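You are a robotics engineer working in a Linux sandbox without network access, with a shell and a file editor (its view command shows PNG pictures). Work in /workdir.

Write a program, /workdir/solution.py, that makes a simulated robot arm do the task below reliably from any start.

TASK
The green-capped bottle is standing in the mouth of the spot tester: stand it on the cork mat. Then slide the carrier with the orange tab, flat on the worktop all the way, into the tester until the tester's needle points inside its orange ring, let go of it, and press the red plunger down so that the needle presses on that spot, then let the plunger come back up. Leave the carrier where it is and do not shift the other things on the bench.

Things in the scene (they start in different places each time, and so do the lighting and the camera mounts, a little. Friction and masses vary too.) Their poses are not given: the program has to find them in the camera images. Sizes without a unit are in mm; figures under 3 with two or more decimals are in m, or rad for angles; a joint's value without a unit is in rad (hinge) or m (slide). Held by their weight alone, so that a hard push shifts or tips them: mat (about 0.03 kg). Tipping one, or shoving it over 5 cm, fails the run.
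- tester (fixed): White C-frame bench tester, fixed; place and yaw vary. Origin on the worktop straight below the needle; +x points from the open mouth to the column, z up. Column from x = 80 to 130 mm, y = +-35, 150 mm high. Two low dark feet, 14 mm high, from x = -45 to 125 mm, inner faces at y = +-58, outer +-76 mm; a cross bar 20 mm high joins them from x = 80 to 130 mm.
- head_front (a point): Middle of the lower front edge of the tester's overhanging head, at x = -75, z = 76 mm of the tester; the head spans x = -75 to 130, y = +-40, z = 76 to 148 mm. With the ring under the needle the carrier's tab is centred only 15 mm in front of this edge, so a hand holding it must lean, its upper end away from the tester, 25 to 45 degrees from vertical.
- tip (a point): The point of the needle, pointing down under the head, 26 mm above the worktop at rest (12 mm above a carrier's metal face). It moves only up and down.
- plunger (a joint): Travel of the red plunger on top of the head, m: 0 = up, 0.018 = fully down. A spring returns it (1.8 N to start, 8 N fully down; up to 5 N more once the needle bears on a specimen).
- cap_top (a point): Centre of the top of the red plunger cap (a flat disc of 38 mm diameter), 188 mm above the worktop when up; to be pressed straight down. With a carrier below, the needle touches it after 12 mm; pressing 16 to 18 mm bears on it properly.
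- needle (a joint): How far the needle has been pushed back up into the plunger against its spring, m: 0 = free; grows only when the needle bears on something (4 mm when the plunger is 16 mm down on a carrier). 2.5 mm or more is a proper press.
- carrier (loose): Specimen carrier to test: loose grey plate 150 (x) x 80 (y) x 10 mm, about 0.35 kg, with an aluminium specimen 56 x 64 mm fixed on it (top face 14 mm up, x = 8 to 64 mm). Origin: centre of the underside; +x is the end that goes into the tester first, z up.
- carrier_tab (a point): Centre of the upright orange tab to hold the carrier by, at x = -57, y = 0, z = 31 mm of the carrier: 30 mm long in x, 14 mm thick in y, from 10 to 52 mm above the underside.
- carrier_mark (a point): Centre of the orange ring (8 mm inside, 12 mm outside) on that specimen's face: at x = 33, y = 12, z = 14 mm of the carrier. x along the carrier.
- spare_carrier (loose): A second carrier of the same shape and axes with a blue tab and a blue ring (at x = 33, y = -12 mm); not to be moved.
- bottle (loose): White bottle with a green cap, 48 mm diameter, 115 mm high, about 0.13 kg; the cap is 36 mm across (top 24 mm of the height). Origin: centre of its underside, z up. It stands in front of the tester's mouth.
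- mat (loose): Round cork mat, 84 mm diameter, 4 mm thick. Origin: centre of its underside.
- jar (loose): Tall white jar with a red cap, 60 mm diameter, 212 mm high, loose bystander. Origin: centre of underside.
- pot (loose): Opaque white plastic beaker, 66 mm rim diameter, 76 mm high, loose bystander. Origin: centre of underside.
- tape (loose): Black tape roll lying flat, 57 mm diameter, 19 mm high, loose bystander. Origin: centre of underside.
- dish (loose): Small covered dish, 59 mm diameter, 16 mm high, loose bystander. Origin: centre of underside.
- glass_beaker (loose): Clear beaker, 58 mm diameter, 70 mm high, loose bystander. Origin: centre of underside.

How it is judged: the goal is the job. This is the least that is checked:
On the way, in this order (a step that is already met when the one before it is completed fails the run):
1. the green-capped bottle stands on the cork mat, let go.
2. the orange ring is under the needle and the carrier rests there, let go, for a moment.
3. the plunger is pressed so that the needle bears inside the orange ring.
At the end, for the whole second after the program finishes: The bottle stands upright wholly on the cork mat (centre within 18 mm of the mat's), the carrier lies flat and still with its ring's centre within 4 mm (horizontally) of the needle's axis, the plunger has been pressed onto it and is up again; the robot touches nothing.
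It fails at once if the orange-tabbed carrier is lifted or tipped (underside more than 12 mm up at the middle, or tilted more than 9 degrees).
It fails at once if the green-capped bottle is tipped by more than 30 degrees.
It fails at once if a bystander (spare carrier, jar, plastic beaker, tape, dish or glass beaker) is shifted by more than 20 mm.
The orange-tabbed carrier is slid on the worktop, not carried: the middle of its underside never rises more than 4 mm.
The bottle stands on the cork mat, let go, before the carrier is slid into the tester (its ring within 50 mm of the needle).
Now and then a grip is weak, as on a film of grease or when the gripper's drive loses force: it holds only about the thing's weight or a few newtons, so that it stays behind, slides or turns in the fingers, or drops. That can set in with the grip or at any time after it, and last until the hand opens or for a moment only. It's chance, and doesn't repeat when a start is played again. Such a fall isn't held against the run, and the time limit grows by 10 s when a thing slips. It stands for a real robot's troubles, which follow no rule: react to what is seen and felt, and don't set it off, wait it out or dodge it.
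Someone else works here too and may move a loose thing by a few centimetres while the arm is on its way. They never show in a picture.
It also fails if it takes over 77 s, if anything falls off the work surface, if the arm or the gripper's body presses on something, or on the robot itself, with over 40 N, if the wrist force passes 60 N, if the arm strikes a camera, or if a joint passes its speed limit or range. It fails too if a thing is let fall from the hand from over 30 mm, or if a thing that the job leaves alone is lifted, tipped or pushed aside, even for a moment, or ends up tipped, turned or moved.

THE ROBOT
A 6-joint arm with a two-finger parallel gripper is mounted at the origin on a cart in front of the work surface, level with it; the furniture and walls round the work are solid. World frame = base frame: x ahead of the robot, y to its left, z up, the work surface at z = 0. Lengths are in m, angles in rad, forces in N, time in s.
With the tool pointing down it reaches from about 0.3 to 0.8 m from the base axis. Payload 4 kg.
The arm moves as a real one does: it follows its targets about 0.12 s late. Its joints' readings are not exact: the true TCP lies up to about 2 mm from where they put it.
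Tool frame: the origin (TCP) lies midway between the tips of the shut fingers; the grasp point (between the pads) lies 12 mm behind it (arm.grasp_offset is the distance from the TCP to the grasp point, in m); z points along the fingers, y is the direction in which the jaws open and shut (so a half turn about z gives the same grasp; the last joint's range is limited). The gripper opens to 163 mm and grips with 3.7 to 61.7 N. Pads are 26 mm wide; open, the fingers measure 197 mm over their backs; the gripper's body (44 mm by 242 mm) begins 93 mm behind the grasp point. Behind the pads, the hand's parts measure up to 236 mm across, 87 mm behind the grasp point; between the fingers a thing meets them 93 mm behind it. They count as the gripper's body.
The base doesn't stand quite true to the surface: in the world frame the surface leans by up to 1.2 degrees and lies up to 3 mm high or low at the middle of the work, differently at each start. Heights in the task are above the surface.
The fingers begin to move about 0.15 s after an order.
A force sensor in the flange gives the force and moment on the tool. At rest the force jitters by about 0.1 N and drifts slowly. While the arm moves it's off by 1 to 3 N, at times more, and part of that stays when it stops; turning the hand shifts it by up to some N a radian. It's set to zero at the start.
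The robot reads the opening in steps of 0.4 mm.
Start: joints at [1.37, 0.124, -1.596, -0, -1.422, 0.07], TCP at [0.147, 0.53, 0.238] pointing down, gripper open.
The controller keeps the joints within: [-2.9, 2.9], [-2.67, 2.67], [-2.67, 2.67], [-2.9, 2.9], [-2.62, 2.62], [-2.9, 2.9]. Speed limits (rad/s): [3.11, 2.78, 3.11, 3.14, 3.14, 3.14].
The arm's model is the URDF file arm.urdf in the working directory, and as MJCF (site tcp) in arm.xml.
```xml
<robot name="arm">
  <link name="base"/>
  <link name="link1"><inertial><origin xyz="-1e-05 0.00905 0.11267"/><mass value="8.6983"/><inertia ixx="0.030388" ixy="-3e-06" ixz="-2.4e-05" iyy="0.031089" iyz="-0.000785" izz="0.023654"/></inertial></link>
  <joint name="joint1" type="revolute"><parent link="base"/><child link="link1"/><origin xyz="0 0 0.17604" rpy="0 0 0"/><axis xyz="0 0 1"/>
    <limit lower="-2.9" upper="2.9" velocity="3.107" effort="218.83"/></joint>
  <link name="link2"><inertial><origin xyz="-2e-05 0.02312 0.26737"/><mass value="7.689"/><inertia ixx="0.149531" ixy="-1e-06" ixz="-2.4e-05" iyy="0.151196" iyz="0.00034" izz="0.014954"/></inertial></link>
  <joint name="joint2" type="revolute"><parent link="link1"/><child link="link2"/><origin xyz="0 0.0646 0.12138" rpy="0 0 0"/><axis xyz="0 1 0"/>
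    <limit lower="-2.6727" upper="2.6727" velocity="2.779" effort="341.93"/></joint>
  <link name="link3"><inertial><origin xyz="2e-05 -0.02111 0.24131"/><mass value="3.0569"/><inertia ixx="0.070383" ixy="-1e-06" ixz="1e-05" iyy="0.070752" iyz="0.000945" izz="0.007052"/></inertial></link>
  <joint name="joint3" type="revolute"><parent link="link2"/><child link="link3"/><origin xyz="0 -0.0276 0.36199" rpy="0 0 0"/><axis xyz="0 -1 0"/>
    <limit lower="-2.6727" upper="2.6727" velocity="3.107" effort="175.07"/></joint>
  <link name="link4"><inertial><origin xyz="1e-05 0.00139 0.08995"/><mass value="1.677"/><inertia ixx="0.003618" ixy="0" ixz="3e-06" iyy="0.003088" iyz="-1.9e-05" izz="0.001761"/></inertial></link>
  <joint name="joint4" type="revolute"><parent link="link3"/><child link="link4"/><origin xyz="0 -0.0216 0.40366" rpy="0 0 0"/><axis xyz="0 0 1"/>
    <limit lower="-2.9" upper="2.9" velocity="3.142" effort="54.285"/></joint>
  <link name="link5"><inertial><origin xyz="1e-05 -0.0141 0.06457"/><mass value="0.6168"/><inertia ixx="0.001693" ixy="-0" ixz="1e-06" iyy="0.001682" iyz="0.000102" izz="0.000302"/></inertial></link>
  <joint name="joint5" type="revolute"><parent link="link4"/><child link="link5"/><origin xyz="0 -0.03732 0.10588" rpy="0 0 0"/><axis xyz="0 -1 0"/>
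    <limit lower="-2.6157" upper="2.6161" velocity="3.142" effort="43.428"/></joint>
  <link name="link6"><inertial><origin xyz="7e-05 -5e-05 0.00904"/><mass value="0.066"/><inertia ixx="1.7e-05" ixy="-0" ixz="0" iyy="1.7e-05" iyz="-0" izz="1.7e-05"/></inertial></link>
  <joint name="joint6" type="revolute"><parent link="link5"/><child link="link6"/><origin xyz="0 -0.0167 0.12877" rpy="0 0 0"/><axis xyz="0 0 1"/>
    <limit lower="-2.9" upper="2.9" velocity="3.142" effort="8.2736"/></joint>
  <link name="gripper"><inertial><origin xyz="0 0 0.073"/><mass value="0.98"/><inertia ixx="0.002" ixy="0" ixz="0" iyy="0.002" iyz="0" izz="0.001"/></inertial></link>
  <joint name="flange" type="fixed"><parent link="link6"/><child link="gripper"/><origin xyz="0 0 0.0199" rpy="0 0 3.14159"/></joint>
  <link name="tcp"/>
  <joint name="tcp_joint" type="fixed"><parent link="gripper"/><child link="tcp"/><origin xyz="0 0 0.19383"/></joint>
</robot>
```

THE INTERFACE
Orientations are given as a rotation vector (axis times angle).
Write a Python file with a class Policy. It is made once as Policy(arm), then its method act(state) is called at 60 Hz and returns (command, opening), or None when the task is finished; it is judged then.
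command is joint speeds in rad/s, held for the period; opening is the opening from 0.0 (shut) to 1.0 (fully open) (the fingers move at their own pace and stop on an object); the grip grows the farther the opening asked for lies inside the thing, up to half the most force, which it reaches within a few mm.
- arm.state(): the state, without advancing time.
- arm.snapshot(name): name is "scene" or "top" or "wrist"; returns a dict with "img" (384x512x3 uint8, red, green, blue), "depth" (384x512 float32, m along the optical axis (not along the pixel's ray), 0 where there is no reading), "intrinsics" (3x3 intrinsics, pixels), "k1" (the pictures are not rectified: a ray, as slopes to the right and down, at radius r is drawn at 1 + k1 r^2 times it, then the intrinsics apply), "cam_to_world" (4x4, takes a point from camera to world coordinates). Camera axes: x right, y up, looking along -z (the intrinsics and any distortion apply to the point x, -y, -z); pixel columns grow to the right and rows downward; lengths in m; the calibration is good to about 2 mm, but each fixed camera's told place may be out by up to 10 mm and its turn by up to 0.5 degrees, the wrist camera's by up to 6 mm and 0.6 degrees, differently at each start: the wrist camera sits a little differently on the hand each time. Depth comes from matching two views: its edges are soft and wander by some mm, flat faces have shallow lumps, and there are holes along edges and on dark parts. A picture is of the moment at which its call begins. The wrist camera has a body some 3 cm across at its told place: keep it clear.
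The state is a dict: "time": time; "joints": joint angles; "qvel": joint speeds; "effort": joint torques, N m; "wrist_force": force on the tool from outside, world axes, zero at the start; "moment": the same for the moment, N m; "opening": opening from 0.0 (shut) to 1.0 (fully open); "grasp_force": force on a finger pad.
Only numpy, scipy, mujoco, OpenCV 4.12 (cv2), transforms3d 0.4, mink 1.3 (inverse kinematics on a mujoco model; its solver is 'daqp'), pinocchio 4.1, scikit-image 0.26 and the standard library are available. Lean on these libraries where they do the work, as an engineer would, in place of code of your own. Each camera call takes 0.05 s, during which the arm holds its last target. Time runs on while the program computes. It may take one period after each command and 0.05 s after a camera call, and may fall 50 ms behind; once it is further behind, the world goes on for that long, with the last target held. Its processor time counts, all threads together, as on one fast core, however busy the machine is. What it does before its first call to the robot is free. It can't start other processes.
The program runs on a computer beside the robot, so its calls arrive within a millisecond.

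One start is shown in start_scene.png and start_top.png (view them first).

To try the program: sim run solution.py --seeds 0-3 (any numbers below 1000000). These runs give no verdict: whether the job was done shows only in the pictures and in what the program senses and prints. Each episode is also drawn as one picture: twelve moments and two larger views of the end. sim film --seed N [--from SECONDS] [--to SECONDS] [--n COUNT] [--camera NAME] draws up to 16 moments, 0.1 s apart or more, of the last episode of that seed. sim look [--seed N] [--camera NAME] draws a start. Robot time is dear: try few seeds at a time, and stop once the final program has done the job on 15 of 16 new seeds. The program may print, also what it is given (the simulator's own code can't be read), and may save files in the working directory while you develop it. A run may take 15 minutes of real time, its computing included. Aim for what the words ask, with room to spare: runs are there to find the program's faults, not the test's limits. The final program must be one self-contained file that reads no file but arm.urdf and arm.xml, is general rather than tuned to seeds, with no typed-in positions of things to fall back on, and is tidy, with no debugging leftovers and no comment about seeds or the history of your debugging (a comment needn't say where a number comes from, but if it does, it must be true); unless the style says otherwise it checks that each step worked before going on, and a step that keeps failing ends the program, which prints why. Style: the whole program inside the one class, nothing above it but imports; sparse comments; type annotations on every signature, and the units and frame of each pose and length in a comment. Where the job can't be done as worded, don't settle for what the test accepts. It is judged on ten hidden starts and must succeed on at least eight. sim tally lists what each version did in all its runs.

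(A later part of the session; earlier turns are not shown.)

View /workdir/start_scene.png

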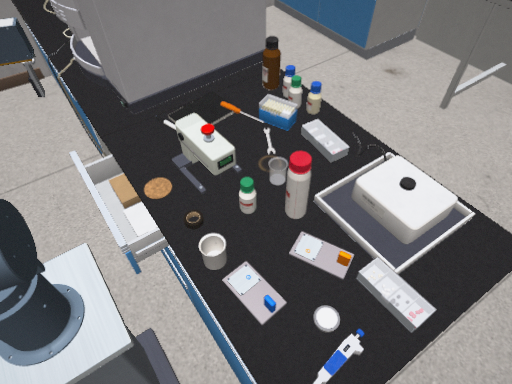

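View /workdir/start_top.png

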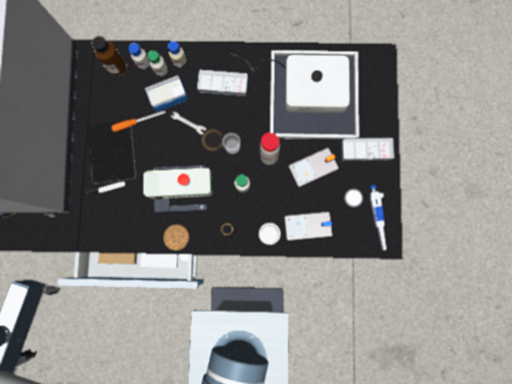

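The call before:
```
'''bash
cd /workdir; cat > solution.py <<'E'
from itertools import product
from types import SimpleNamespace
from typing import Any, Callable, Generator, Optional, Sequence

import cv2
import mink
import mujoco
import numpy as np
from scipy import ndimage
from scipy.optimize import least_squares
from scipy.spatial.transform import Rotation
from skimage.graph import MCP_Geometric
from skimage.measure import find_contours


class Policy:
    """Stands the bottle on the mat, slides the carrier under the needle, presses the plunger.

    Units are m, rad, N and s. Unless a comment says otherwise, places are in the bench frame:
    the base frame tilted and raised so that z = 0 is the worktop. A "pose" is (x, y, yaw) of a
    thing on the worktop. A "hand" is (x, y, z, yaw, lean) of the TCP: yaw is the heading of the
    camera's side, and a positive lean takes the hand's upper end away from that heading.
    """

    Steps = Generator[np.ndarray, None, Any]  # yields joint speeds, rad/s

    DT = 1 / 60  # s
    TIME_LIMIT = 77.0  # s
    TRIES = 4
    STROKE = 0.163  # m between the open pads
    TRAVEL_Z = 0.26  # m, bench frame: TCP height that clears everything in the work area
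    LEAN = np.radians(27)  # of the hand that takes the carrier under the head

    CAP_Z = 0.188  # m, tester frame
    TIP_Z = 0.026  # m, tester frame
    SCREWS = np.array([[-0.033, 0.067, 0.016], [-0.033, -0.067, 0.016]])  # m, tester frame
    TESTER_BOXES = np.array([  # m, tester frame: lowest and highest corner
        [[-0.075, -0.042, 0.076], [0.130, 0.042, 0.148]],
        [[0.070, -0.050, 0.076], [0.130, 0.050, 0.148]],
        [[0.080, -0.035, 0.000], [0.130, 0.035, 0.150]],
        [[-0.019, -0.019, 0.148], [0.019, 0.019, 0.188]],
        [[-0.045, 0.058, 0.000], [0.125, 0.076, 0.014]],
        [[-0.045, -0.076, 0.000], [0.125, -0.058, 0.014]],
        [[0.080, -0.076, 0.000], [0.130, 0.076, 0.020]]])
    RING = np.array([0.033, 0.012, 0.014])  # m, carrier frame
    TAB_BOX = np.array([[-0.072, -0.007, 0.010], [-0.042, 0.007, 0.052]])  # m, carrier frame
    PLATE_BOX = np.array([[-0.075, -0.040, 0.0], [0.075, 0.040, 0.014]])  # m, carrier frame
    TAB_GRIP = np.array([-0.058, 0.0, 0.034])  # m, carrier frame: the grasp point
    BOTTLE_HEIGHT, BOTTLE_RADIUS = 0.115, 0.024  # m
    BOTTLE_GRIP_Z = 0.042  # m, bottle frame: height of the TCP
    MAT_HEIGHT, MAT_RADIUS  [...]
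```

        return guard is None or not guard()

    def travel(self, goal: np.ndarray) -> Steps:
        """Takes the empty hand to the goal, over the top of everything unless it is close by."""
        start = self.hand()
        way = [goal]
        near = np.linalg.norm(goal[:2] - start[:2]) < 0.06
        if not (near and all(self.hand_clearance(h) > 0.008 for h in np.linspace(start, goal, 12))):
            way = [np.r_[h[:2], self.TRAVEL_Z, h[3], np.clip(h[4], 0, 0.3)]
                   for h in (start, goal) if h[2] < self.TRAVEL_Z] + way
        yield from self.move(way, 0.45)

    def settle(self) -> Steps:
        yield from self.wait(0.13)
        for _ in range(15):
            if np.abs(self.target - self.state["joints"]).max() < 0.0015:
                return
            yield np.zeros(6)

    def wait(self, seconds: float) -> Steps:
        for _ in range(round(seconds / self.DT)):
            yield np.zeros(6)

    def width(self) -> float:
        """m between the pads."""
        return self.state["opening"] * self.STROKE

    def grip(self, thickness: float) -> Steps:
        """Shuts the fingers on a thing of that thickness (m); returns whether it is between them."""
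        self.gap = thickness - 0.008
        yield from self.wait(0.5)
        for _ in range(40):
            if self.state["grasp_force"] > 15:
                break
            yield np.zeros(6)
        yield from self.wait(0.15)
        return abs(self.width() - thickness) < 0.005 and self.state["grasp_force"] > 1

    def release(self, gap: float) -> Steps:
        """Opens the fingers to the gap (m)."""
        self.gap = gap
        for _ in range(120):
            if self.width() > gap - 0.004:
                return
            yield np.zeros(6)
        raise RuntimeError("the fingers do not open")

    def bump_guard(self, limit: float) -> Callable[[], bool]:
        rest = np.array(self.state["wrist_force"])

        def tripped() -> bool:
            return np.linalg.norm(self.state["wrist_force"] - rest) > limit
        return tripped

    def press_guard(self, limit: float) -> Callable[[], bool]:
        def tripped() -> bool:
            return self.state["wrist_force"][2] > limit
        return tripped

    def grip_guard(self, limit: float = 25.0) -> Callable[[], bool]:
        width, bumped = self.width(), self.bump_guard(limit)

        def tripped() -> bool:
            return abs(self.width() - width) > 0.002 or bumped()
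        return tripped

    # ---------------------------------------------------------------- planning

    def cells(self, points: np.ndarray) -> tuple[np.ndarray, ...]:
        """Map indices of points (m, bench frame)."""
        index = np.floor((points - self.MAP_ORIGIN) / self.MAP_CELL + [0.5, 0.5, 0]).astype(int)
        return tuple(np.moveaxis(np.clip(index, 0, np.array(self.MAP_SHAPE) - 1), -1, 0))

    def footprint(self, corners: np.ndarray) -> np.ndarray:
        """Mask of the map's columns within the hull of the corners (m, bench frame)."""
        spots = (corners[:, :2] - self.MAP_ORIGIN[:2]) / self.MAP_CELL[:2]
        hull = cv2.convexHull(np.round(16 * spots[:, ::-1]).astype(np.int32))
        return cv2.fillConvexPoly(np.zeros(self.MAP_SHAPE[:2], np.uint8), hull, 1, shift=4) > 0

    def build_map(self, views: list[SimpleNamespace], skip: Optional[Callable] = None,
                  mat: Optional[np.ndarray] = None) -> None:
        """Fills the clearance field, without the points that skip picks, with the laden mat (x, y)."""
        heights = np.zeros(self.MAP_SHAPE[:2])  # m
        for view in views:
            if skip not in view.obstacles:
                points = self.solid_points(view)
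                view.obstacles[skip] = points if skip is None else points[~skip(view, points)]
            points = view.obstacles[skip]
            np.maximum.at(heights, self.cells(points)[:2], points[:, 2])
        if mat is not None:
            grid = np.moveaxis(np.indices(heights.shape), 0, -1) * self.MAP_CELL[:2] + self.MAP_ORIGIN[:2]
            radius = np.linalg.norm(grid - mat, axis=-1)  # m
            heights = np.maximum(heights, 0.01 * (radius < self.MAT_RADIUS))
            heights[radius < self.BOTTLE_RADIUS] = self.BOTTLE_HEIGHT + self.MAT_HEIGHT
        levels = self.MAP_ORIGIN[2] + self.MAP_CELL[2] * np.arange(self.MAP_SHAPE[2])  # m
        free = heights < levels[:, None, None]
        for box in self.TESTER_BOXES:
            columns = self.footprint(self.place(self.tester, list(product(*box.T))))
            free[(levels > box[0, 2] - 0.005) & (levels < box[1, 2])] &= ~columns
        flat = np.array([cv2.distanceTransform(layer.astype(np.uint8), cv2.DIST_L2, 5) for layer in free])
        flat = np.minimum(flat * np.float32(self.MAP_CELL[0]), self.FAR) ** 2
        field = flat.copy()
        for step in range(1, 5):
            above = np.float32((step - 0.7) * self.MAP_CELL[2])  # m
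            np.minimum(field[step:], flat[:-step] + above ** 2, out=field[step:])
        self.field = np.moveaxis(np.sqrt(field), 0, -1)

    def solid_points(self, view: SimpleNamespace) -> np.ndarray:
        """Points (m, bench frame) on things that stand on the worktop, the tester aside."""
        points = self.cloud(view)
        patch = np.ones((3, 3), np.uint8)
        jump = cv2.dilate(view.depth, patch) - cv2.erode(np.where(view.depth > 0, view.depth, 9), patch)
        raised = (points[..., 2] > self.MAP_ORIGIN[2]) & (view.depth > 0)
        own = np.zeros(raised.shape, np.uint8)
        in_tool = self.apply(np.linalg.solve(view.flange, self.bench), points[raised])  # m, tool frame
        own[raised] = self.inside(in_tool, np.array([[-0.022, -0.121, -0.2], [0.022, 0.121, 0]]), 0.008)
        raised &= cv2.dilate(own, np.ones((15, 15), np.uint8)) == 0
        points = points[(cv2.morphologyEx(raised.astype(np.uint8), cv2.MORPH_OPEN, patch) > 0) & (jump < 0.02)]
        in_tester = self.local(self.tester, points)
        return points[~np.any([self.inside(in_tester, box, 0.012) for box in self.TESTER_BOXES], axis=0)]

    def is_bottle(self, view: SimpleNamespace, points: np.ndarray) -> np.ndarray:
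        """Which of the view's points (m, bench frame) are on the bottle."""
        bottle = self.find_bottle(view, self.tester[:2], 0.35)
        if bottle is None:
            return np.zeros(len(points), bool)
        return np.linalg.norm(points[:, :2] - bottle, axis=1) < self.BOTTLE_RADIUS + 0.012

    def is_carrier(self, view: SimpleNamespace, points: np.ndarray) -> np.ndarray:
        """Which of the view's points (m, bench frame) are on the carrier."""
        on = np.zeros(len(points), bool)
        for pose in (self.find_carrier(view), self.carrier):
            if pose is not None:
                local = self.local(pose, points)
                on |= self.inside(local, self.PLATE_BOX, 0.007) | self.inside(local, self.TAB_BOX, 0.02)
        return on

    def hand_points(self, gap: float) -> np.ndarray:
        """Points (m, tool frame) on the fingers, the body, the wrist and the camera."""
        finger = gap / 2 + np.array([0, 0.017])
        across = np.linspace(-0.121, 0.121, 13)
        return np.array([*product((-0.013, 0.013), np.r_[finger, -finger], (0, -0.03, -0.06)),
                         *product((-0.022, 0.022), across, (-0.099, -0.146, -0.194)),
                         *product((0,), (-0.121, 0.121), (-0.099, -0.122, -0.17)),
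                         *product((-0.027, 0.027), (-0.027, 0.027), (-0.22, -0.26)),
                         *product((0.058, 0.1), (-0.009, 0.033), (-0.152, -0.194))])

    def hand_clearance(self, hand: np.ndarray) -> float:
        """m between the hand and the nearest obstacle."""
        return float(self.field[self.cells(self.apply(self.tool(hand), self.hand_points(self.gap)))].min())

    def lattice(self, start: np.ndarray, goal: np.ndarray, yaws: np.ndarray) -> np.ndarray:
        """Grid of poses, two map cells apart, round the way from start to goal (x, y)."""
        step = 2 * self.MAP_CELL[0]  # m
        axes = [start[i] + step * np.arange(min(span, 0) - 18, max(span, 0) + 19)
                for i, span in enumerate(np.round((goal[:2] - start[:2]) / step))]
        return np.stack(np.meshgrid(*axes, yaws, indexing="ij"), -1)

    def sweep(self, poses: np.ndarray, shape: np.ndarray) -> np.ndarray:
        """Clearance (m) of a shape (points, m, its own frame) at each pose of a lattice."""
        rows, columns, turns = poses.shape[:3]
        room = np.full((turns, rows, columns), self.FAR, np.float32)
        for layer, corner in zip(room, poses[0, 0]):
            for i, j, k in set(zip(*self.cells(self.place(corner, shape)))):
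                part = self.field[i:i + 2 * rows:2, j:j + 2 * columns:2, k]
                covered = layer[:part.shape[0], :part.shape[1]]
                np.minimum(covered, part, out=covered)
        return np.moveaxis(room, 0, -1)

    def toll(self, room: np.ndarray) -> np.ndarray:
        """Cost of passing with that clearance (m)."""
        return (self.FAR / np.maximum(room, 0.001)) ** 2

    @staticmethod
    def nearest(poses: np.ndarray, pose: np.ndarray) -> tuple[int, ...]:
        return np.unravel_index(np.abs(poses - pose).sum(-1).argmin(), poses.shape[:3])

    @staticmethod
    def spacing(route: np.ndarray) -> np.ndarray:
        """m travelled up to each pose, turns included."""
        return np.r_[0, np.cumsum(np.linalg.norm(np.diff(route, axis=0) * [1, 1, 0.07], axis=1))]

    @staticmethod
    def smooth(route: np.ndarray, start: np.ndarray, end: np.ndarray) -> np.ndarray:
        """Rounds off a chain of lattice poses and makes it run from pose start to pose end."""
        route = np.vstack([start, route[1:-1], end])
        padded = np.pad(route, ((8, 8), (0, 0)), "reflect", reflect_type="odd")
        return ndimage.gaussian_filter1d(padded, 2.0, axis=0)[8:-8]

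    def next_leg(self, route: np.ndarray, longest: float) -> tuple[np.ndarray, np.ndarray]:
        """Splits the poses into a leg of at most that length (m) and the rest."""
        along = self.spacing(route)
        count = np.searchsorted(along, along[-1] / max(np.ceil(along[-1] / longest), 1), "right")
        return route[:count], route[count:]

    def plan_carry(self, bottle: np.ndarray, mat: np.ndarray, yaw: Optional[float] = None) -> np.ndarray:
        """Poses of the upright hand from the bottle to the mat (x, y), starting at yaw if given."""
        yaws = np.arctan2(mat[1] + bottle[1], mat[0] + bottle[0]) + np.radians(np.arange(-132, 133, 12))
        poses = self.lattice(bottle, mat, yaws)
        upright = self.tool(np.array([0, 0, self.BOTTLE_GRIP_Z, 0, 0]))
        room = self.sweep(poses, self.apply(upright, self.hand_points(self.BOTTLE_GAP)))
        room = np.minimum(room, self.sweep(poses[:, :, :1], np.vstack([self.rim(0.038), self.rim(0.09)])))
        crossing = self.sweep(poses[:, :, :1], self.rim(0.0)) < 0.008
        inland = ndimage.binary_erosion(self.footprint(self.outline), iterations=14)
        cost = self.toll(room) + 4 * crossing + 20 * ~inland[self.cells(poses[:, :, :1])[:2]]
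        search = MCP_Geometric(cost + 0.3 * np.abs(yaws - self.hand()[3]), sampling=(1, 1, 4))
        starts, ends = ([(*self.nearest(poses[:, :, :1], np.r_[spot, 0])[:2], k) for k in range(len(yaws))]
                        for spot in (bottle, mat))
        if yaw is not None:
            starts = [starts[np.abs(yaws - yaw).argmin()]]
        starts, ends = ([node for node in nodes if room[node] >= min(0.018, max(room[n] for n in nodes))]
                        for nodes in (starts, ends))
        totals, _ = search.find_costs(starts, ends, find_all_ends=False)
        chain = tuple(np.transpose(search.traceback(min(ends, key=totals.__getitem__))))
        if room[chain].min() < 0.003:
            raise RuntimeError("there is no clear way from the bottle to the mat")
        route = poses[chain]
        return self.smooth(route, np.r_[bottle, self.either(yaw, route[0, 2])], np.r_[mat, route[-1, 2]])

    def rim(self, z: float) -> np.ndarray:
        """Points round the bottle at height z; m, bottle frame."""
        turn = np.linspace(0, 2 * np.pi, 16, endpoint=False)
        return np.c_[self.BOTTLE_RADIUS * np.cos(turn), self.BOTTLE_RADIUS * np.sin(turn), np.full(16, z)]

    def lift_for(self, route: np.ndarray) -> float:
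        """Height (m) at which the bottle's underside clears what lies along the poses."""
        room = min(self.field[self.cells(self.place(pose, self.rim(0.0)))].min() for pose in route)
        return 0.013 if room > 0.005 else 0.028

    def plan_slide(self, carrier: np.ndarray, goal: np.ndarray) -> tuple[float, np.ndarray]:
        """The hand's lean and the carrier's poses towards the goal pose.

        Where a leaning hand cannot pass or reach, the poses end at a place to change grip.
        """
        if self.spacing(np.array([carrier, goal]))[-1] < 0.015:
            return self.LEAN, np.array([carrier, goal])
        step = np.radians(5)
        turn = round((carrier[2] - goal[2]) / step)
        poses = self.lattice(carrier, goal, goal[2] + step * np.arange(min(turn, 0) - 6, max(turn, 0) + 7))
        start, end = self.nearest(poses, carrier), self.nearest(poses, goal)
        x, y = (np.linspace(*self.PLATE_BOX[:, i], count) for i, count in enumerate((17, 9)))
        plate = self.sweep(poses, np.array([*product(x, y[[0, -1]], [0]), *product(x[[0, 8, -1]], y, [0])]))

        def search(lean: float, source: tuple[int, ...]) -> tuple[MCP_Geometric, np.ndarray, np.ndarray]:
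            tool = self.tool(self.tab_hand(np.zeros(3), lean))  # m, tool frame to carrier frame
            room = np.minimum(plate, self.sweep(poses, self.apply(tool, self.hand_points(self.TAB_GAP))))
            cost = np.where((room > 0.004) & self.reachable(poses, tool), self.toll(room), np.inf)
            if np.isfinite(cost[tuple(slice(max(i - 1, 0), i + 2) for i in start)]).any():
                cost[start] = self.toll(room[start])
            graph = MCP_Geometric(cost, sampling=(1, 1, 1.3))
            return graph, graph.find_costs([source])[0], cost

        leaning, to_go, final_cost = search(self.LEAN, end)
        best, choice = to_go[start], None
        if np.isfinite(best):
            chain = tuple(np.transpose(leaning.traceback(start)[::-1]))
            choice = self.LEAN, self.smooth(poses[chain], carrier, goal)
            if (final_cost[chain] <= self.toll(np.minimum(plate[chain], 0.015))).all():
                return choice
        for lean in (0.0, 0.22):
            graph, so_far, cost = search(lean, start)
            total = so_far + to_go + 5 * (cost + final_cost) + 50
            change = np.unravel_index(total.argmin(), total.shape)
            if total[change] < best:
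                chain = tuple(np.transpose(graph.traceback(change)))
                best, choice = total[change], (lean, self.smooth(poses[chain], carrier, poses[change]))
        if choice is None:
            raise RuntimeError("there is no clear way for the carrier into the tester")
        return choice

    def reachable(self, poses: np.ndarray, tool: np.ndarray) -> np.ndarray:
        """At which poses the arm can hold the carrier; tool is tool frame to carrier frame, m."""
        back, _, z = self.apply(tool, [0, 0, -0.3425])  # m, carrier frame: the wrist joint
        x = poses[..., 0] + back * np.cos(poses[..., 2])
        y = poses[..., 1] + back * np.sin(poses[..., 2])
        stretch = np.sqrt(x ** 2 + y ** 2 + (z - 0.2974) ** 2)  # m from the shoulder
        return (stretch < 0.83) & (np.abs(poses[..., 2] - np.arctan2(y, x)) < 2.7)

    # ---------------------------------------------------------------- cameras

    def look(self, name: str = "wrist") -> SimpleNamespace:
        flange = self.forward(np.array(self.arm.state()["joints"]))  # m, tool frame to base frame
        shot = self.arm.snapshot(name)
        if name not in self.rays:
            pixels = np.indices(shot["depth"].shape)[::-1].reshape(2, -1).T.astype(np.float32)
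            slopes = cv2.undistortPoints(pixels[:, None], shot["intrinsics"], np.array([shot["k1"], 0, 0, 0]))
            rays = np.c_[slopes[:, 0] * [1, -1], -np.ones(len(pixels))]
            self.rays[name] = rays.reshape(*shot["depth"].shape, 3).astype(np.float32)
        view = SimpleNamespace(name=name, flange=flange, points=None, made_with=None, obstacles={}, **shot)
        if name != "wrist":
            self.level(view)
        return view

    def camera(self, view: SimpleNamespace) -> np.ndarray:
        """Camera frame to bench frame, m."""
        told = np.linalg.solve(self.bench, view.cam_to_world)
        return told @ self.mount_fix if view.name == "wrist" else told

    @staticmethod
    def depth_gain(rays: np.ndarray, fix: np.ndarray) -> np.ndarray:
        x, y = rays[..., 0], rays[..., 1]
        scale, right, up, bowl = fix.tolist()
        return 1 + scale + right * x + up * y + bowl * (x * x + y * y)

    def cloud(self, view: SimpleNamespace) -> np.ndarray:
        """Each pixel's point (m, bench frame) under the present calibration."""
        if view.made_with is not self.bench:
            rays, depth = self.rays[view.name], view.depth
            if view.name == "wrist":
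                depth = depth * self.depth_gain(rays, self.depth_fix)
            view.points = cv2.transform(rays * depth[..., None], self.camera(view)[:3])
            view.made_with = self.bench
        return view.points

    def project(self, view: SimpleNamespace, points: np.ndarray) -> np.ndarray:
        """Pixels (column, row) of points (m, bench frame)."""
        seen = self.apply(np.linalg.inv(self.camera(view)), points)
        slopes = seen[..., :2] / seen[..., 2:] * [-1, 1]
        slopes *= 1 + view.k1 * (slopes ** 2).sum(-1, keepdims=True)
        return (slopes * np.diag(view.intrinsics)[:2] + view.intrinsics[:2, 2]).astype(np.float32)

    def worktop(self, view: SimpleNamespace) -> tuple[tuple[np.ndarray, ...], np.ndarray]:
        """A sample of the worktop's pixels and their plane z = a x + b y + c (m, bench frame)."""
        points = self.cloud(view)[::8, ::8]
        near = (view.depth[::8, ::8] > 0) & (np.abs(np.linalg.norm(points[..., :2], axis=-1) - 0.6) < 0.3)
        basis = np.dstack([points[..., :2], np.ones(near.shape)])
        plane = np.zeros(3)
        for band in (0.03, 0.012, 0.006, 0.004, 0.003, 0.003):  # m
            flat = near & (np.abs(points[..., 2] - basis @ plane) < band)
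            plane = np.linalg.lstsq(basis[flat], points[flat, 2], rcond=None)[0]
        if flat.sum() < 50:
            raise RuntimeError(f"the {view.name} camera does not show the worktop")
        return tuple(8 * index for index in np.nonzero(flat)), plane

    def level(self, view: SimpleNamespace) -> None:
        """Corrects a fixed camera's pose so that it sees the worktop at z = 0."""
        a, b, c = self.worktop(view)[1]
        view.cam_to_world = self.rigid([0, 0, -c], [-b, a, 0]) @ view.cam_to_world
        view.made_with = None

    def worktop_outline(self, view: SimpleNamespace) -> np.ndarray:
        """Corners (x, y) of the worktop as far as the view shows it."""
        points = self.cloud(view)
        labels, _ = ndimage.label(ndimage.binary_opening(np.abs(points[..., 2]) < 0.015))
        largest = labels == 1 + np.bincount(labels.ravel())[1:].argmax()
        return cv2.convexHull(np.ascontiguousarray(points[largest][:, :2]))[:, 0]

    def calibrate(self, view: SimpleNamespace) -> float:
        """Adds a view and refits camera mount, worktop and tester; returns the misfit in pixels."""
        marks = np.vstack([self.SCREWS, [0, 0, self.CAP_Z], [0, 0, self.TIP_Z]])  # m, tester frame
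        found = [self.find_screw(view, screw) for screw in self.place(self.tester, self.SCREWS)]
        found += [self.find_disc(view, "red", self.tester, self.CAP_Z, 0.019, 0.012, 0.012),
                  self.find_needle(view)]
        ids = [i for i, spot in enumerate(found) if spot is not None]
        spots = np.reshape([np.r_[found[i], marks[i, 2]] for i in ids], (-1, 3))  # m, bench frame
        seen = self.apply(np.linalg.inv(self.camera(view)), spots)  # m, camera frame
        pixels = tuple(index[::5] for index in self.worktop(view)[0])
        self.sightings.append(SimpleNamespace(told=view.cam_to_world, ids=ids, slopes=seen[:, :2] / seen[:, 2:],
                                              rays=self.rays["wrist"][pixels].astype(float),
                                              depth=view.depth[pixels]))
        spread = np.r_[[0.004] * 3, [0.006] * 3, [0.006] * 4]  # m, rad, shares of the depth

        def unpack(x: np.ndarray) -> tuple[np.ndarray, ...]:
            return self.rigid(x[:3], x[3:6]), x[6:10], self.rigid([0, 0, x[10]], [x[11], x[12], 0]), x[13:]

        def errors(x: np.ndarray) -> np.ndarray:
            mount, depth_fix, bench, shift = unpack(x)
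            placed = self.place(self.tester + shift, marks)
            in_picture, in_height = [], []
            for s in self.sightings:
                camera = np.linalg.solve(bench, s.told) @ mount
                expected = self.apply(np.linalg.inv(camera), placed[s.ids])
                in_picture.append((expected[:, :2] / expected[:, 2:] - s.slopes).ravel() / 0.001)
                floor = s.rays * (s.depth * self.depth_gain(s.rays, depth_fix))[:, None]
                in_height.append(self.apply(camera, floor)[:, 2] / 0.006)
            return np.concatenate([*in_picture, *in_height, x[:10] / spread])

        fit = least_squares(errors, np.zeros(16), x_scale=0.01, loss="soft_l1", f_scale=2.0, max_nfev=8)
        self.mount_fix, self.depth_fix, self.bench, shift = unpack(fit.x)
        self.tester = self.tester + shift
        count = 2 * sum(len(s.ids) for s in self.sightings)
        return np.linalg.norm(fit.fun[:count]) / np.sqrt(max(count, 1)) * 0.001 * view.intrinsics[0, 0]

    # ---------------------------------------------------------------- finding things

    @staticmethod
    def tinted(image: np.ndarray, colour: str) -> np.ndarray:
        low, high, saturation, value = {"red": (-12, 6, 120, 50), "orange": (7, 30, 165, 50),
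                                        "green": (58, 88, 90, 40), "cork": (7, 32, 45, 105)}[colour]
        h, s, v = cv2.split(cv2.cvtColor(image, cv2.COLOR_RGB2HSV))
        return ((h.astype(np.int16) - low) % 180 <= high - low) & (s > saturation) & (v > value)

    def blobs(self, view: SimpleNamespace, colour: str) -> list[SimpleNamespace]:
        """Patches of a colour: points and top's centre (m, bench frame), size (m), middle pixel."""
        cloud = self.cloud(view)
        _, labels, stats, middles = cv2.connectedComponentsWithStats(self.tinted(view.img, colour).astype(np.uint8))
        blobs = []
        for label in 1 + np.flatnonzero(stats[1:, 4] >= 12):
            left, top, wide, high = stats[label, :4]
            window = np.s_[top:top + high, left:left + wide]
            points = cloud[window][(labels[window] == label) & (view.depth[window] > 0)].astype(float)
            if len(points) >= 10:
                upper = points[np.abs(points[:, 2] - np.percentile(points[:, 2], 85, method="lower")) < 0.005]
                size = np.linalg.norm(np.ptp(np.percentile(points[:, :2], [3, 97], axis=0), axis=0))
                blobs.append(SimpleNamespace(points=points, top=upper.mean(0), size=size, pixel=middles[label]))
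        return blobs

    def rectify(self, view: SimpleNamespace, centre: np.ndarray, half: float, step: float,
                axes: np.ndarray = np.eye(3)[:2]) -> np.ndarray:
        """The picture resampled on a square in space, rows along the first axis; m, bench frame."""
        count = round(half / step)
        grid = np.moveaxis(np.mgrid[-count:count + 1, -count:count + 1], 0, -1) * step
        return cv2.remap(view.img, self.project(view, centre + grid @ axes), None, cv2.INTER_LINEAR)

    @staticmethod
    def match(patch: np.ndarray, template: np.ndarray, contrast: float) -> Optional[np.ndarray]:
        """Offset (cells) of the template from the patch's middle, if it shows with that contrast."""
        patch, template = patch.astype(np.float32), cv2.GaussianBlur(template.astype(np.float32), (0, 0), 1.2)
        strength = cv2.matchTemplate(patch, template, cv2.TM_CCOEFF) / (template.var() * template.size)
        score = cv2.matchTemplate(patch, template, cv2.TM_CCOEFF_NORMED) * (strength > contrast)
        i, j = np.unravel_index(score.argmax(), score.shape)
        if score[i, j] < 0.7 or not (0 < i < score.shape[0] - 1 and 0 < j < score.shape[1] - 1):
            return None
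        finer = [(c - a) / (2 * (2 * b - a - c) + 1e-9) for a, b, c in (score[i - 1:i + 2, j], score[i, j - 1:j + 2])]
        return np.array([i, j]) + finer - (np.array(score.shape) - 1) / 2

    def find_screw(self, view: SimpleNamespace, guess: np.ndarray) -> Optional[np.ndarray]:
        """(x, y) of the bright screw head on a foot of the tester, near the guess (x, y, z)."""
        step = 0.0005  # m
        radius = np.hypot(*np.mgrid[-14:15, -14:15]) * step
        offset = self.match(self.rectify(view, guess, 0.019, step).mean(-1), radius < 0.004, 15)
        return None if offset is None else guess[:2] + offset * step

    def find_ring(self, view: SimpleNamespace, guess: np.ndarray, reach: float) -> Optional[np.ndarray]:
        """(x, y) of the orange ring, within reach (m) of the guess (x, y)."""
        step = 0.0005  # m
        radius = np.hypot(*np.mgrid[-17:18, -17:18]) * step
        patch = self.rectify(view, np.r_[guess[:2], self.RING[2]], reach + 0.009, step).astype(np.float32)
        offset = self.match(patch[..., 0] - patch[..., 2], np.abs(radius - 0.005) < 0.001, 15)
        return None if offset is None else guess[:2] + offset * step

    def find_needle(self, view: SimpleNamespace) -> Optional[np.ndarray]:
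        """(x, y) of the needle's point, if the view reaches under the head."""
        eye, tip = self.camera(view)[:3, 3], np.r_[self.tester[:2], self.TIP_Z]  # m, bench frame
        if eye[2] - tip[2] > 1.15 * abs(self.local(self.tester, eye)[1]):
            return None
        step = 0.0004  # m
        across = np.cross(tip - eye, [0, 0, 1])
        axes = np.array([[0, 0, 1], across / np.linalg.norm(across)])
        up, side = np.mgrid[-30:31, -17:18] * step
        shape = np.abs(side) < np.minimum(0.0006 + 0.3 * up, 0.004) * (up > -0.0005)
        patch = self.rectify(view, tip, 0.024, step, axes).mean(-1)
        offset = self.either(self.match(patch, shape, 12), self.match(-patch, shape, 12))
        if offset is None:
            return None
        ray = tip + offset * step @ axes - eye
        return (eye + ray * (self.TIP_Z - eye[2]) / ray[2])[:2]

    def find_disc(self, view: SimpleNamespace, colour: str, guess: np.ndarray, z: float,
                  radius: float, thickness: float, reach: float) -> Optional[np.ndarray]:
        """(x, y) of a level disc with its top at z, within reach of the guess; it may be part hidden. m."""
        step = radius / 40  # m
        patch = self.rectify(view, np.r_[guess[:2], z], 1.3 * radius + reach, step)
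        mask = ndimage.gaussian_filter(self.tinted(patch, colour).astype(float), 1.5)
        pictured = ndimage.binary_erosion(patch.any(-1), iterations=5)
        outlines = [line for line in find_contours(mask, 0.5, mask=pictured) if len(line) > 20]
        if not outlines:
            return None
        edge = np.vstack(outlines)
        inward = np.transpose([ndimage.map_coordinates(slope, edge.T, order=1)
                               for slope in np.gradient(ndimage.gaussian_filter(mask, 2.0))])
        inward /= np.linalg.norm(inward, axis=1, keepdims=True) + 1e-9
        edge = guess[:2] + (edge - (len(mask) - 1) / 2) * step  # m, bench frame
        # On the side that faces the camera the outline is the lower rim.
        eye = self.camera(view)[:3, 3]
        facing = ((edge - eye[:2]) * inward).sum(1) > 0
        edge[facing] += (edge[facing] - eye[:2]) * thickness / (eye[2] - z)
        centres = (edge + radius * inward)[::3]
        agree = np.abs(np.linalg.norm(edge - centres[:, None], axis=-1) - radius) < 0.0015
        best = agree.sum(1).argmax()
        centre = centres[best]

        def errors(spot: np.ndarray) -> np.ndarray:
            return np.linalg.norm(edge - spot, axis=1) - radius

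        centre = least_squares(errors, centre, loss="arctan", f_scale=0.001, x_scale=0.001).x
        spokes = edge[np.abs(errors(centre)) < 0.0015] - centre
        sectors = np.unique(np.floor(np.degrees(np.arctan2(*spokes.T)) / 10))
        return centre if len(sectors) >= 12 and np.linalg.norm(centre - guess[:2]) < reach else None

    def find_tester(self, view: SimpleNamespace) -> Optional[np.ndarray]:
        """Rough pose of the tester: a red cap that stands on a long, level head."""
        cloud = self.cloud(view)
        level = (np.abs(cloud[..., 2] - 0.148) < 0.014) & (view.depth > 0)
        labels, _ = ndimage.label(ndimage.binary_opening(level))
        points, labels = cloud[labels > 0][:, :2], labels[labels > 0]
        for cap in self.blobs(view, "red"):
            around = labels[np.linalg.norm(points - cap.top[:2], axis=1) < 0.04]
            if abs(cap.top[2] - self.CAP_Z) > 0.016 or len(around) < 20:
                continue
            corners = cv2.boxPoints(cv2.minAreaRect(points[labels == np.bincount(around).argmax()]))
            length = max(corners[1] - corners[0], corners[2] - corners[1], key=np.linalg.norm)
            if 0.16 < np.linalg.norm(length) < 0.24:
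                length = length * np.sign(length @ (corners.mean(0) - cap.top[:2]))
                return np.r_[cap.top[:2], np.arctan2(length[1], length[0])]
        return None

    def find_bottle(self, view: SimpleNamespace, guess: np.ndarray, reach: float) -> Optional[np.ndarray]:
        """(x, y) of the upright green-capped bottle within reach (m) of the guess (x, y)."""
        for cap in self.blobs(view, "green"):
            if abs(cap.top[2] - self.BOTTLE_HEIGHT) < 0.012 and np.linalg.norm(cap.top[:2] - guess) < reach:
                centre = self.find_disc(view, "green", cap.top, cap.top[2], 0.018, 0.024, 0.012)
                if centre is not None:
                    return centre
        return None

    def find_mat(self, view: SimpleNamespace, guess: Optional[np.ndarray] = None) -> Optional[np.ndarray]:
        """(x, y) of the cork mat, near the guess (x, y) if there is one."""
        guesses = [guess] if guess is not None else [
            blob.top for blob in self.blobs(view, "cork")
            if 0.002 < np.median(blob.points[:, 2]) < 0.009 and 0.07 < blob.size < 0.18]
        for spot in guesses:
            centre = self.find_disc(view, "cork", spot, self.MAT_HEIGHT, self.MAT_RADIUS, 0.0, 0.06)
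            if centre is not None:
                return centre
        return None

    def find_tab(self, view: SimpleNamespace) -> Optional[SimpleNamespace]:
        tabs = [blob for blob in self.blobs(view, "orange")
                if 0.036 < blob.top[2] < 0.065 and 0.018 < blob.size < 0.06]
        return tabs[int(np.argmax([len(tab.points) for tab in tabs]))] if tabs else None

    def find_carrier(self, view: SimpleNamespace, last: Optional[np.ndarray] = None) -> Optional[np.ndarray]:
        """Pose of the carrier from its tab and ring; the last pose helps once the head hides the ring."""
        tab = self.find_tab(view)
        if tab is None:
            return None
        middle = self.TAB_BOX.mean(0)  # m, carrier frame
        span = (self.RING - middle)[:2]  # m, carrier frame
        ring = self.find_ring(view, tab.top, 0.1)

        def tab_error(pose: np.ndarray) -> np.ndarray:
            corners = self.project(view, self.place(pose, list(product(*self.TAB_BOX.T))))
            moments = cv2.moments(cv2.convexHull(corners))
            return np.array([moments["m10"], moments["m01"]]) / moments["m00"] - tab.pixel

        def about_ring(yaw: np.ndarray) -> np.ndarray:
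            return np.r_[self.place(np.r_[ring, yaw], -self.RING)[:2], yaw]

        def turn_error(yaw: np.ndarray) -> np.ndarray:
            return tab_error(about_ring(yaw))

        def shift_error(shift: np.ndarray) -> np.ndarray:
            return tab_error(last + np.r_[shift - 1, 0])

        if ring is not None and abs(np.linalg.norm(ring - tab.top[:2]) - np.linalg.norm(span)) < 0.012:
            x, y = ring - tab.top[:2]
            yaw = np.arctan2(y, x) - np.arctan2(span[1], span[0])
            return about_ring(least_squares(turn_error, yaw, diff_step=1e-3, max_nfev=5).x)
        if last is None or np.linalg.norm(tab.top[:2] - self.tester[:2]) > 0.2:
            return None
        shift = least_squares(shift_error, np.ones(2), diff_step=1e-4, max_nfev=5).x - 1
        return last if np.linalg.norm(shift) < 0.002 else last + np.r_[shift, 0]

    def in_hand(self, view: SimpleNamespace, colour: str) -> Optional[np.ndarray]:
        """Middle (m, tool frame) of what shows in that colour between the fingers."""
        shown = self.cloud(view)[self.tinted(view.img, colour) & (view.depth > 0)]
        points = self.apply(np.linalg.solve(view.flange, self.bench), shown)
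        points = points[self.inside(points, np.array([[-0.045, -0.025, -0.1], [0.055, 0.025, 0.03]]), 0.0)]
        return points.mean(0) if len(points) > 30 else None
E
python - <<'E'
s=open('/workdir/solution.py').read()
s=s.replace("            self.build_map(views, skip=self.is_carrier, mat=mat)\n","            self.carrier = carrier\n            self.build_map(views, skip=self.is_carrier, mat=mat)\n")
s=s.replace("        self.outline = np.zeros","        self.carrier: Optional[np.ndarray] = None  # pose\n        self.outline = np.zeros")
open('/workdir/solution.py','w').write(s)
E
cat > dev/off.py <<'E'
import sys,time;sys.path.insert(0,'.')
from c import *
from solution import Policy
class A:
    grasp_offset=.0115
    def state(s): return s.cur['state']
    def snapshot(s,n): return dict(s.cur[n])
def showmap(p,routes=()):
    f=p.field;im=np.zeros(f.shape[:2]+(3,),np.uint8);h=((f==0)*np.arange(1,29)).max(-1)
    im=cv2.applyColorMap((h*9+30).clip(0,255).astype(np.uint8),cv2.COLORMAP_JET);im[h==0]=0
    for r in routes:
        for q in r: im[p.cells(np.r_[q[:2],0])[:2]]=255
    return cv2.resize(im[250:50:-1,380:80:-1],None,fx=2,fy=2,interpolation=0)
if __name__=='__main__':
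  a=A()
  for i in range(12):
    a.cur=pickle.load(open(f'data/s{i}.pkl','rb'));p=Policy(a);t=time.process_time();r=p.overview();print(i,r,p.tester,p.outline[:,0].min(),round(time.process_time()-t,2),[ (p.find_tab(v) is not None,p.find_tester(v) is not None) for v in (p.look('top'),p.look('scene'))])
  ims=[]
  for e in (8,1,3):
    log,S=pickle.load(open(f'data/e{e}.pkl','rb'));a.cur=S[0];p=Policy(a);p.overview();V=[]
    for i in range(1,9):
        a.cur=S[i];v=p.look();V.append(v)
        if i==1: p.tester=p.find_tester(v)
        t=time.process_time();m=p.calibrate(v);print(e,i,p.sightings[-1].ids,round(m,2),p.tester,p.mount_fix[:3,3],cv2.Rodrigues(p.mount_fix[:3,:3])[0].T,p.depth_fix,p.bench[2],round(time.process_time()-t,2))
    for v in V:
        L=lambda x:None if x is None else (p.local(p.tester,np.r_[x,0])[:2]*1000).round(1)
        print([L(p.find_screw(v,s)) for s in p.place(p.tester,p.SCREWS)],L(p.find_disc(v,'red',p.tester,.188,.019,.012,.012)),L(p.find_needle(v)),'b',p.find_bottle(v,p.tester[:2],.3),'m',p.find_mat(v),'c',p.find_carrier(v))
    t=time.process_time();p.build_map(V);print(time.process_time()-t);ims.append(showmap(p))
  cv2.imwrite('pics/a.png',np.hstack(ims))
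E
OMP_NUM_THREADS=1 python dev/off.py
```

View /workdir/pics/a.png

```text
0 [ 0.6166 -0.3041] [0.5571 0.1389 1.3564] 0.33790568 0.04 [(True, True), (True, True)]
1 [ 0.4448 -0.3011] [0.5387 0.1926 1.684 ] 0.32681644 0.04 [(True, True), (True, True)]
2 [ 0.6167 -0.2761] [0.5466 0.145  1.4262] 0.34156477 0.04 [(True, True), (True, True)]
3 [ 0.6245 -0.2954] [0.5283 0.1371 1.5594] 0.3332981 0.04 [(True, True), (True, True)]
4 [ 0.4512 -0.2801] [0.5527 0.156  1.4012] 0.32732862 0.04 [(True, True), (True, True)]
5 [ 0.6079 -0.2683] [0.551  0.1682 1.4898] 0.33259365 0.05 [(True, True), (True, True)]
6 [ 0.6247 -0.2627] [0.5419 0.1458 1.5245] 0.32768273 0.04 [(True, True), (True, True)]
7 [ 0.4473 -0.292 ] [0.5434 0.1766 1.4863] 0.32702386 0.03 [(True, True), (True, True)]
8 [ 0.6007 -0.309 ] [0.5388 0.1736 1.5675] 0.33148584 0.04 [(True, True), (True, True)]
9 [ 0.594  -0.2704] [0.5648 0.1473 1.6144] 0.3422134 0.04 [(True, True), (True, True)]
10 [ 0.4347 -0.2614] [0.5582 0.145  1.4266] 0.3314659 0.04 [(True, True), (True, True)]
11 [ 0.4478 -0.285 ] [0.5218 0.153  1.3961] 0.319573 0.05 [(True, True), (True, True)]
8 1 [0, 1, 2] 0.1 [0.5375 0.1842 1.6605] [ 0.  0. -0.] [[0. 0. 0.]] [-0.0004  0.009  -0.0009 -0.0004] [-0.0074  0.0039  1.      0.0026] 0.03
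8 2 [1, 2] 0.22 [0.538  0.1852 1.659 ] [ 0.      0.0001 -0.0009] [[ 0.0001  0.0024 -0.0036]] [-0.0052  0.0145 -0.0006 -0.0008] [-0.0072  0.0111  0.9999  0.0032] 0.03
8 3 [1, 3] 0.89 [0.5386 0.184  1.6693] [-0.     -0.0018  0.0014] [[ 0.0051  0.0006 -0.0033]] [-0.001   0.01   -0.0021 -0.0001] [-0.0003  0.0047  1.      0.0004] 0.04
8 4 [0, 1, 3] 1.26 [0.5384 0.185  1.6642] [-0.0001 -0.001   0.0012] [[ 0.0034  0.0019 -0.0012]] [-0.0009  0.0112 -0.0021  0.0008] [-0.0018  0.0073  1.      0.0006] 0.04
8 5 [1, 2] 1.21 [0.5383 0.1851 1.6637] [0.0001 0.0004 0.0004] [[ 0.0003  0.0023 -0.0019]] [-0.0001  0.0127 -0.0017  0.0006] [-0.0055  0.009   0.9999  0.0013] 0.05
8 6 [0, 1, 2] 1.13 [0.5391 0.1828 1.6668] [0.0018 0.0036 0.0014] [[-0.005   0.0011  0.0001]] [ 0.005   0.008  -0.0085 -0.0003] [-0.0069  0.0056  1.      0.0013] 0.05
8 7 [0] 1.15 [0.5389 0.1831 1.6643] [0.0015 0.0039 0.0013] [[-0.0063  0.0011 -0.001 ]] [ 0.0054  0.0068 -0.0101 -0.0002] [-0.0073  0.0039  1.      0.0016] 0.05
8 8 [] 1.21 [0.539  0.1831 1.6642] [0.0011 0.0037 0.0017] [[-0.0061  0.0005 -0.0024]] [ 0.0054  0.0057 -0.0095  0.001 ] [-0.0061  0.0005  1.      0.0016] 0.05
[array([-32. ,  68.2]), array([-33. , -66.8])] [-2.4 -1.3] None b [0.5577 0.0325] m [0.7138 0.0342] c None
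[None, array([-32.7, -66.7])] [-1.   2.3] None b [0.5599 0.033 ] m [0.7148 0.0347] c None
[None, array([-32.3, -67.4])] None [-2.2 -1.6] b None m [0.7246 0.0478] c None
[array([-31.3,  71.8]), array([-32.2, -67. ])] None [-2.  -1.3] b None m [0.7248 0.0479] c None
[None, array([-32.7, -66.8])] [-1.   2.4] None b [0.56   0.0331] m [0.7239 0.0478] c None
[array([-32.2,  67.3]), array([-32.8, -67.6])] [0.9 0.2] None b [0.5574 0.0327] m [0.7247 0.047 ] c None
[array([-32.1,  67.1]), None] None None b [0.5574 0.0323] m [0.7242 0.0474] c [ 0.6183 -0.2471  1.3562]
[None, None] None None b None m None c [ 0.6176 -0.2453  1.3566]
0.15552843999999988
1 1 [0, 1, 2] 0.32 [0.545  0.1847 1.7264] [0.0009 0.0002 0.0001] [[ 0.0069 -0.0024  0.0003]] [ 0.0001  0.0023 -0.0033 -0.0002] [-0.0085  0.0021  1.     -0.0003] 0.03
1 2 [0, 1, 2] 0.22 [0.5433 0.1812 1.7265] [0.0037 0.0034 0.0009] [[-0.003  -0.0035 -0.0007]] [-0.0024  0.0046 -0.0064 -0.0006] [-0.019   0.0038  0.9998  0.0078] 0.03
1 3 [] 0.76 [0.5447 0.1809 1.726 ] [0.0034 0.0016 0.0006] [[ 0.0025 -0.0049 -0.0004]] [ 0.0003 -0.0013 -0.0022 -0.0008] [-0.0077 -0.0006  1.      0.0001] 0.03
1 4 [0] 0.35 [0.5439 0.1814 1.7187] [0.0027 0.0029 0.0037] [[-0.003  -0.0048 -0.0085]] [-0.001   0.0053 -0.009   0.0011] [-0.0156  0.0008  0.9999  0.0086] 0.03
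1 5 [1, 2] 0.55 [0.5449 0.1817 1.7122] [ 0.0037  0.0056 -0.0002] [[-0.0071 -0.0013 -0.0147]] [-0.0016  0.0023 -0.0121  0.0011] [-0.0164 -0.      0.9999  0.0054] 0.04
1 6 [0, 2] 1.08 [0.5453 0.1807 1.7112] [ 0.0036  0.0023 -0.0021] [[ 0.0008 -0.0041 -0.0105]] [-0.0044  0.0029 -0.005  -0.001 ] [-0.0134  0.0016  0.9999  0.0034] 0.04
1 7 [0, 2] 1.28 [0.5458 0.1801 1.7107] [ 0.004   0.0009 -0.0003] [[ 0.003  -0.0042 -0.0049]] [-0.0036  0.0003 -0.0031 -0.0012] [-0.009   0.0008  1.      0.0026] 0.06
1 8 [0, 2] 1.37 [0.5454 0.1803 1.7102] [0.0036 0.0008 0.0004] [[ 0.0033 -0.0044 -0.0033]] [-0.0031  0.0002 -0.0028 -0.0012] [-0.0079  0.0007  1.      0.0024] 0.06
[array([-32.9,  68.3]), array([-31.2, -66.2])] [-0.4  0.3] None b [0.5738 0.0148] m [0.3817 0.2188] c None
[array([-32.6,  68. ]), array([-30.8, -66.5])] [-0.5 -0.1] None b [0.574  0.0152] m [0.3818 0.2191] c None
[None, None] None None b [0.5719 0.0136] m None c None
[array([-29.9,  68.6]), None] None None b [0.5726 0.0149] m None c None
[None, array([-30.6, -69.1])] [-3.  -0.9] None b [0.575  0.0145] m [0.3852 0.22  ] c None
[array([-31.4,  67.3]), None] [ 0.4 -2.5] None b None m [0.3821 0.2208] c None
[array([-33.2,  67. ]), None] [-1.1 -0.1] None b [0.574  0.0156] m [0.3829 0.2194] c None
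[array([-31.8,  67.2]), None] [-1.   0.4] None b [0.5739 0.0166] m [0.3823 0.2203] c None
0.16890910000000003
3 1 [1, 2] 0.21 [0.528  0.1429 1.6107] [0.0001 0.0004 0.0016] [[-0.0069 -0.005  -0.004 ]] [-0.0022  0.0013  0.0018  0.0001] [ 0.0091  0.0077  0.9999 -0.0036] 0.02
3 2 [1, 2] 0.06 [0.5309 0.1435 1.623 ] [-0.0011 -0.0003 -0.0002] [[ 0.0005 -0.0058 -0.001 ]] [ 0.0018  0.0011 -0.0011 -0.0002] [ 0.0187  0.006   0.9998 -0.0125] 0.04
3 3 [] 0.65 [0.5301 0.1432 1.6244] [-0.0008 -0.0013  0.0027] [[ 0.0005 -0.0056 -0.0019]] [ 0.0003  0.002  -0.0016  0.0005] [ 0.0182  0.0056  0.9998 -0.0084] 0.02
3 4 [0, 1] 0.42 [0.5307 0.1438 1.6196] [-0.0017 -0.001   0.0034] [[ 0.0006 -0.0063 -0.0062]] [-0.0013  0.0047 -0.0025  0.0021] [ 0.0177  0.0057  0.9998 -0.0069] 0.04
3 5 [1, 2] 0.5 [0.532  0.1446 1.5969] [-0.0013  0.0037 -0.0021] [[-0.0086 -0.0042 -0.012 ]] [ 0.0028  0.0014 -0.0128  0.0011] [ 0.0211  0.0053  0.9998 -0.0161] 0.04
3 6 [0, 2] 1.03 [0.532  0.144  1.5985] [-0.0008  0.0007 -0.0031] [[-0.0009 -0.0041 -0.0109]] [-0.0052  0.0037 -0.0051  0.0007] [ 0.0177  0.0079  0.9998 -0.0114] 0.05
3 7 [2] 1.46 [0.5314 0.1429 1.5994] [ 0.0009 -0.0005 -0.0006] [[-0.0013 -0.0006 -0.0068]] [-0.0035  0.0019 -0.0011  0.0009] [ 0.0119  0.0059  0.9999 -0.0065] 0.05
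3 8 [0, 2] 1.35 [0.5316 0.1433 1.5995] [ 0.0001 -0.0004 -0.0009] [[-0.0001 -0.0025 -0.0077]] [-0.0043  0.0023 -0.0015  0.0009] [ 0.0143  0.0068  0.9999 -0.008 ] 0.05
[None, array([-31.2, -66.3])] [-1.1 -0.5] None b [ 0.5369 -0.028 ] m [0.3854 0.2449] c None
[None, array([-31.9, -66.9])] [-0.4  0.7] None b [ 0.5375 -0.0279] m [0.3867 0.2447] c None
[None, None] None None b [ 0.5369 -0.0309] m None c None
[array([-31.9,  66.9]), array([-33. , -66.5])] None None b [ 0.5371 -0.0326] m None c [ 0.6261 -0.2283  1.5911]
[None, array([-32.8, -67.8])] [-4.5 -0.2] None b None m [0.388  0.2415] c None
[array([-28.8,  67.2]), None] [-0.1 -0.6] None b [ 0.5366 -0.027 ] m [0.373  0.2665] c None
[None, None] [-0.3  4.3] None b [ 0.5343 -0.0262] m [0.3712 0.2654] c None
[array([-28.8,  67.2]), None] [-0.2 -0.3] None b [ 0.5366 -0.0272] m [0.373  0.2665] c None
0.18811639499999977
```

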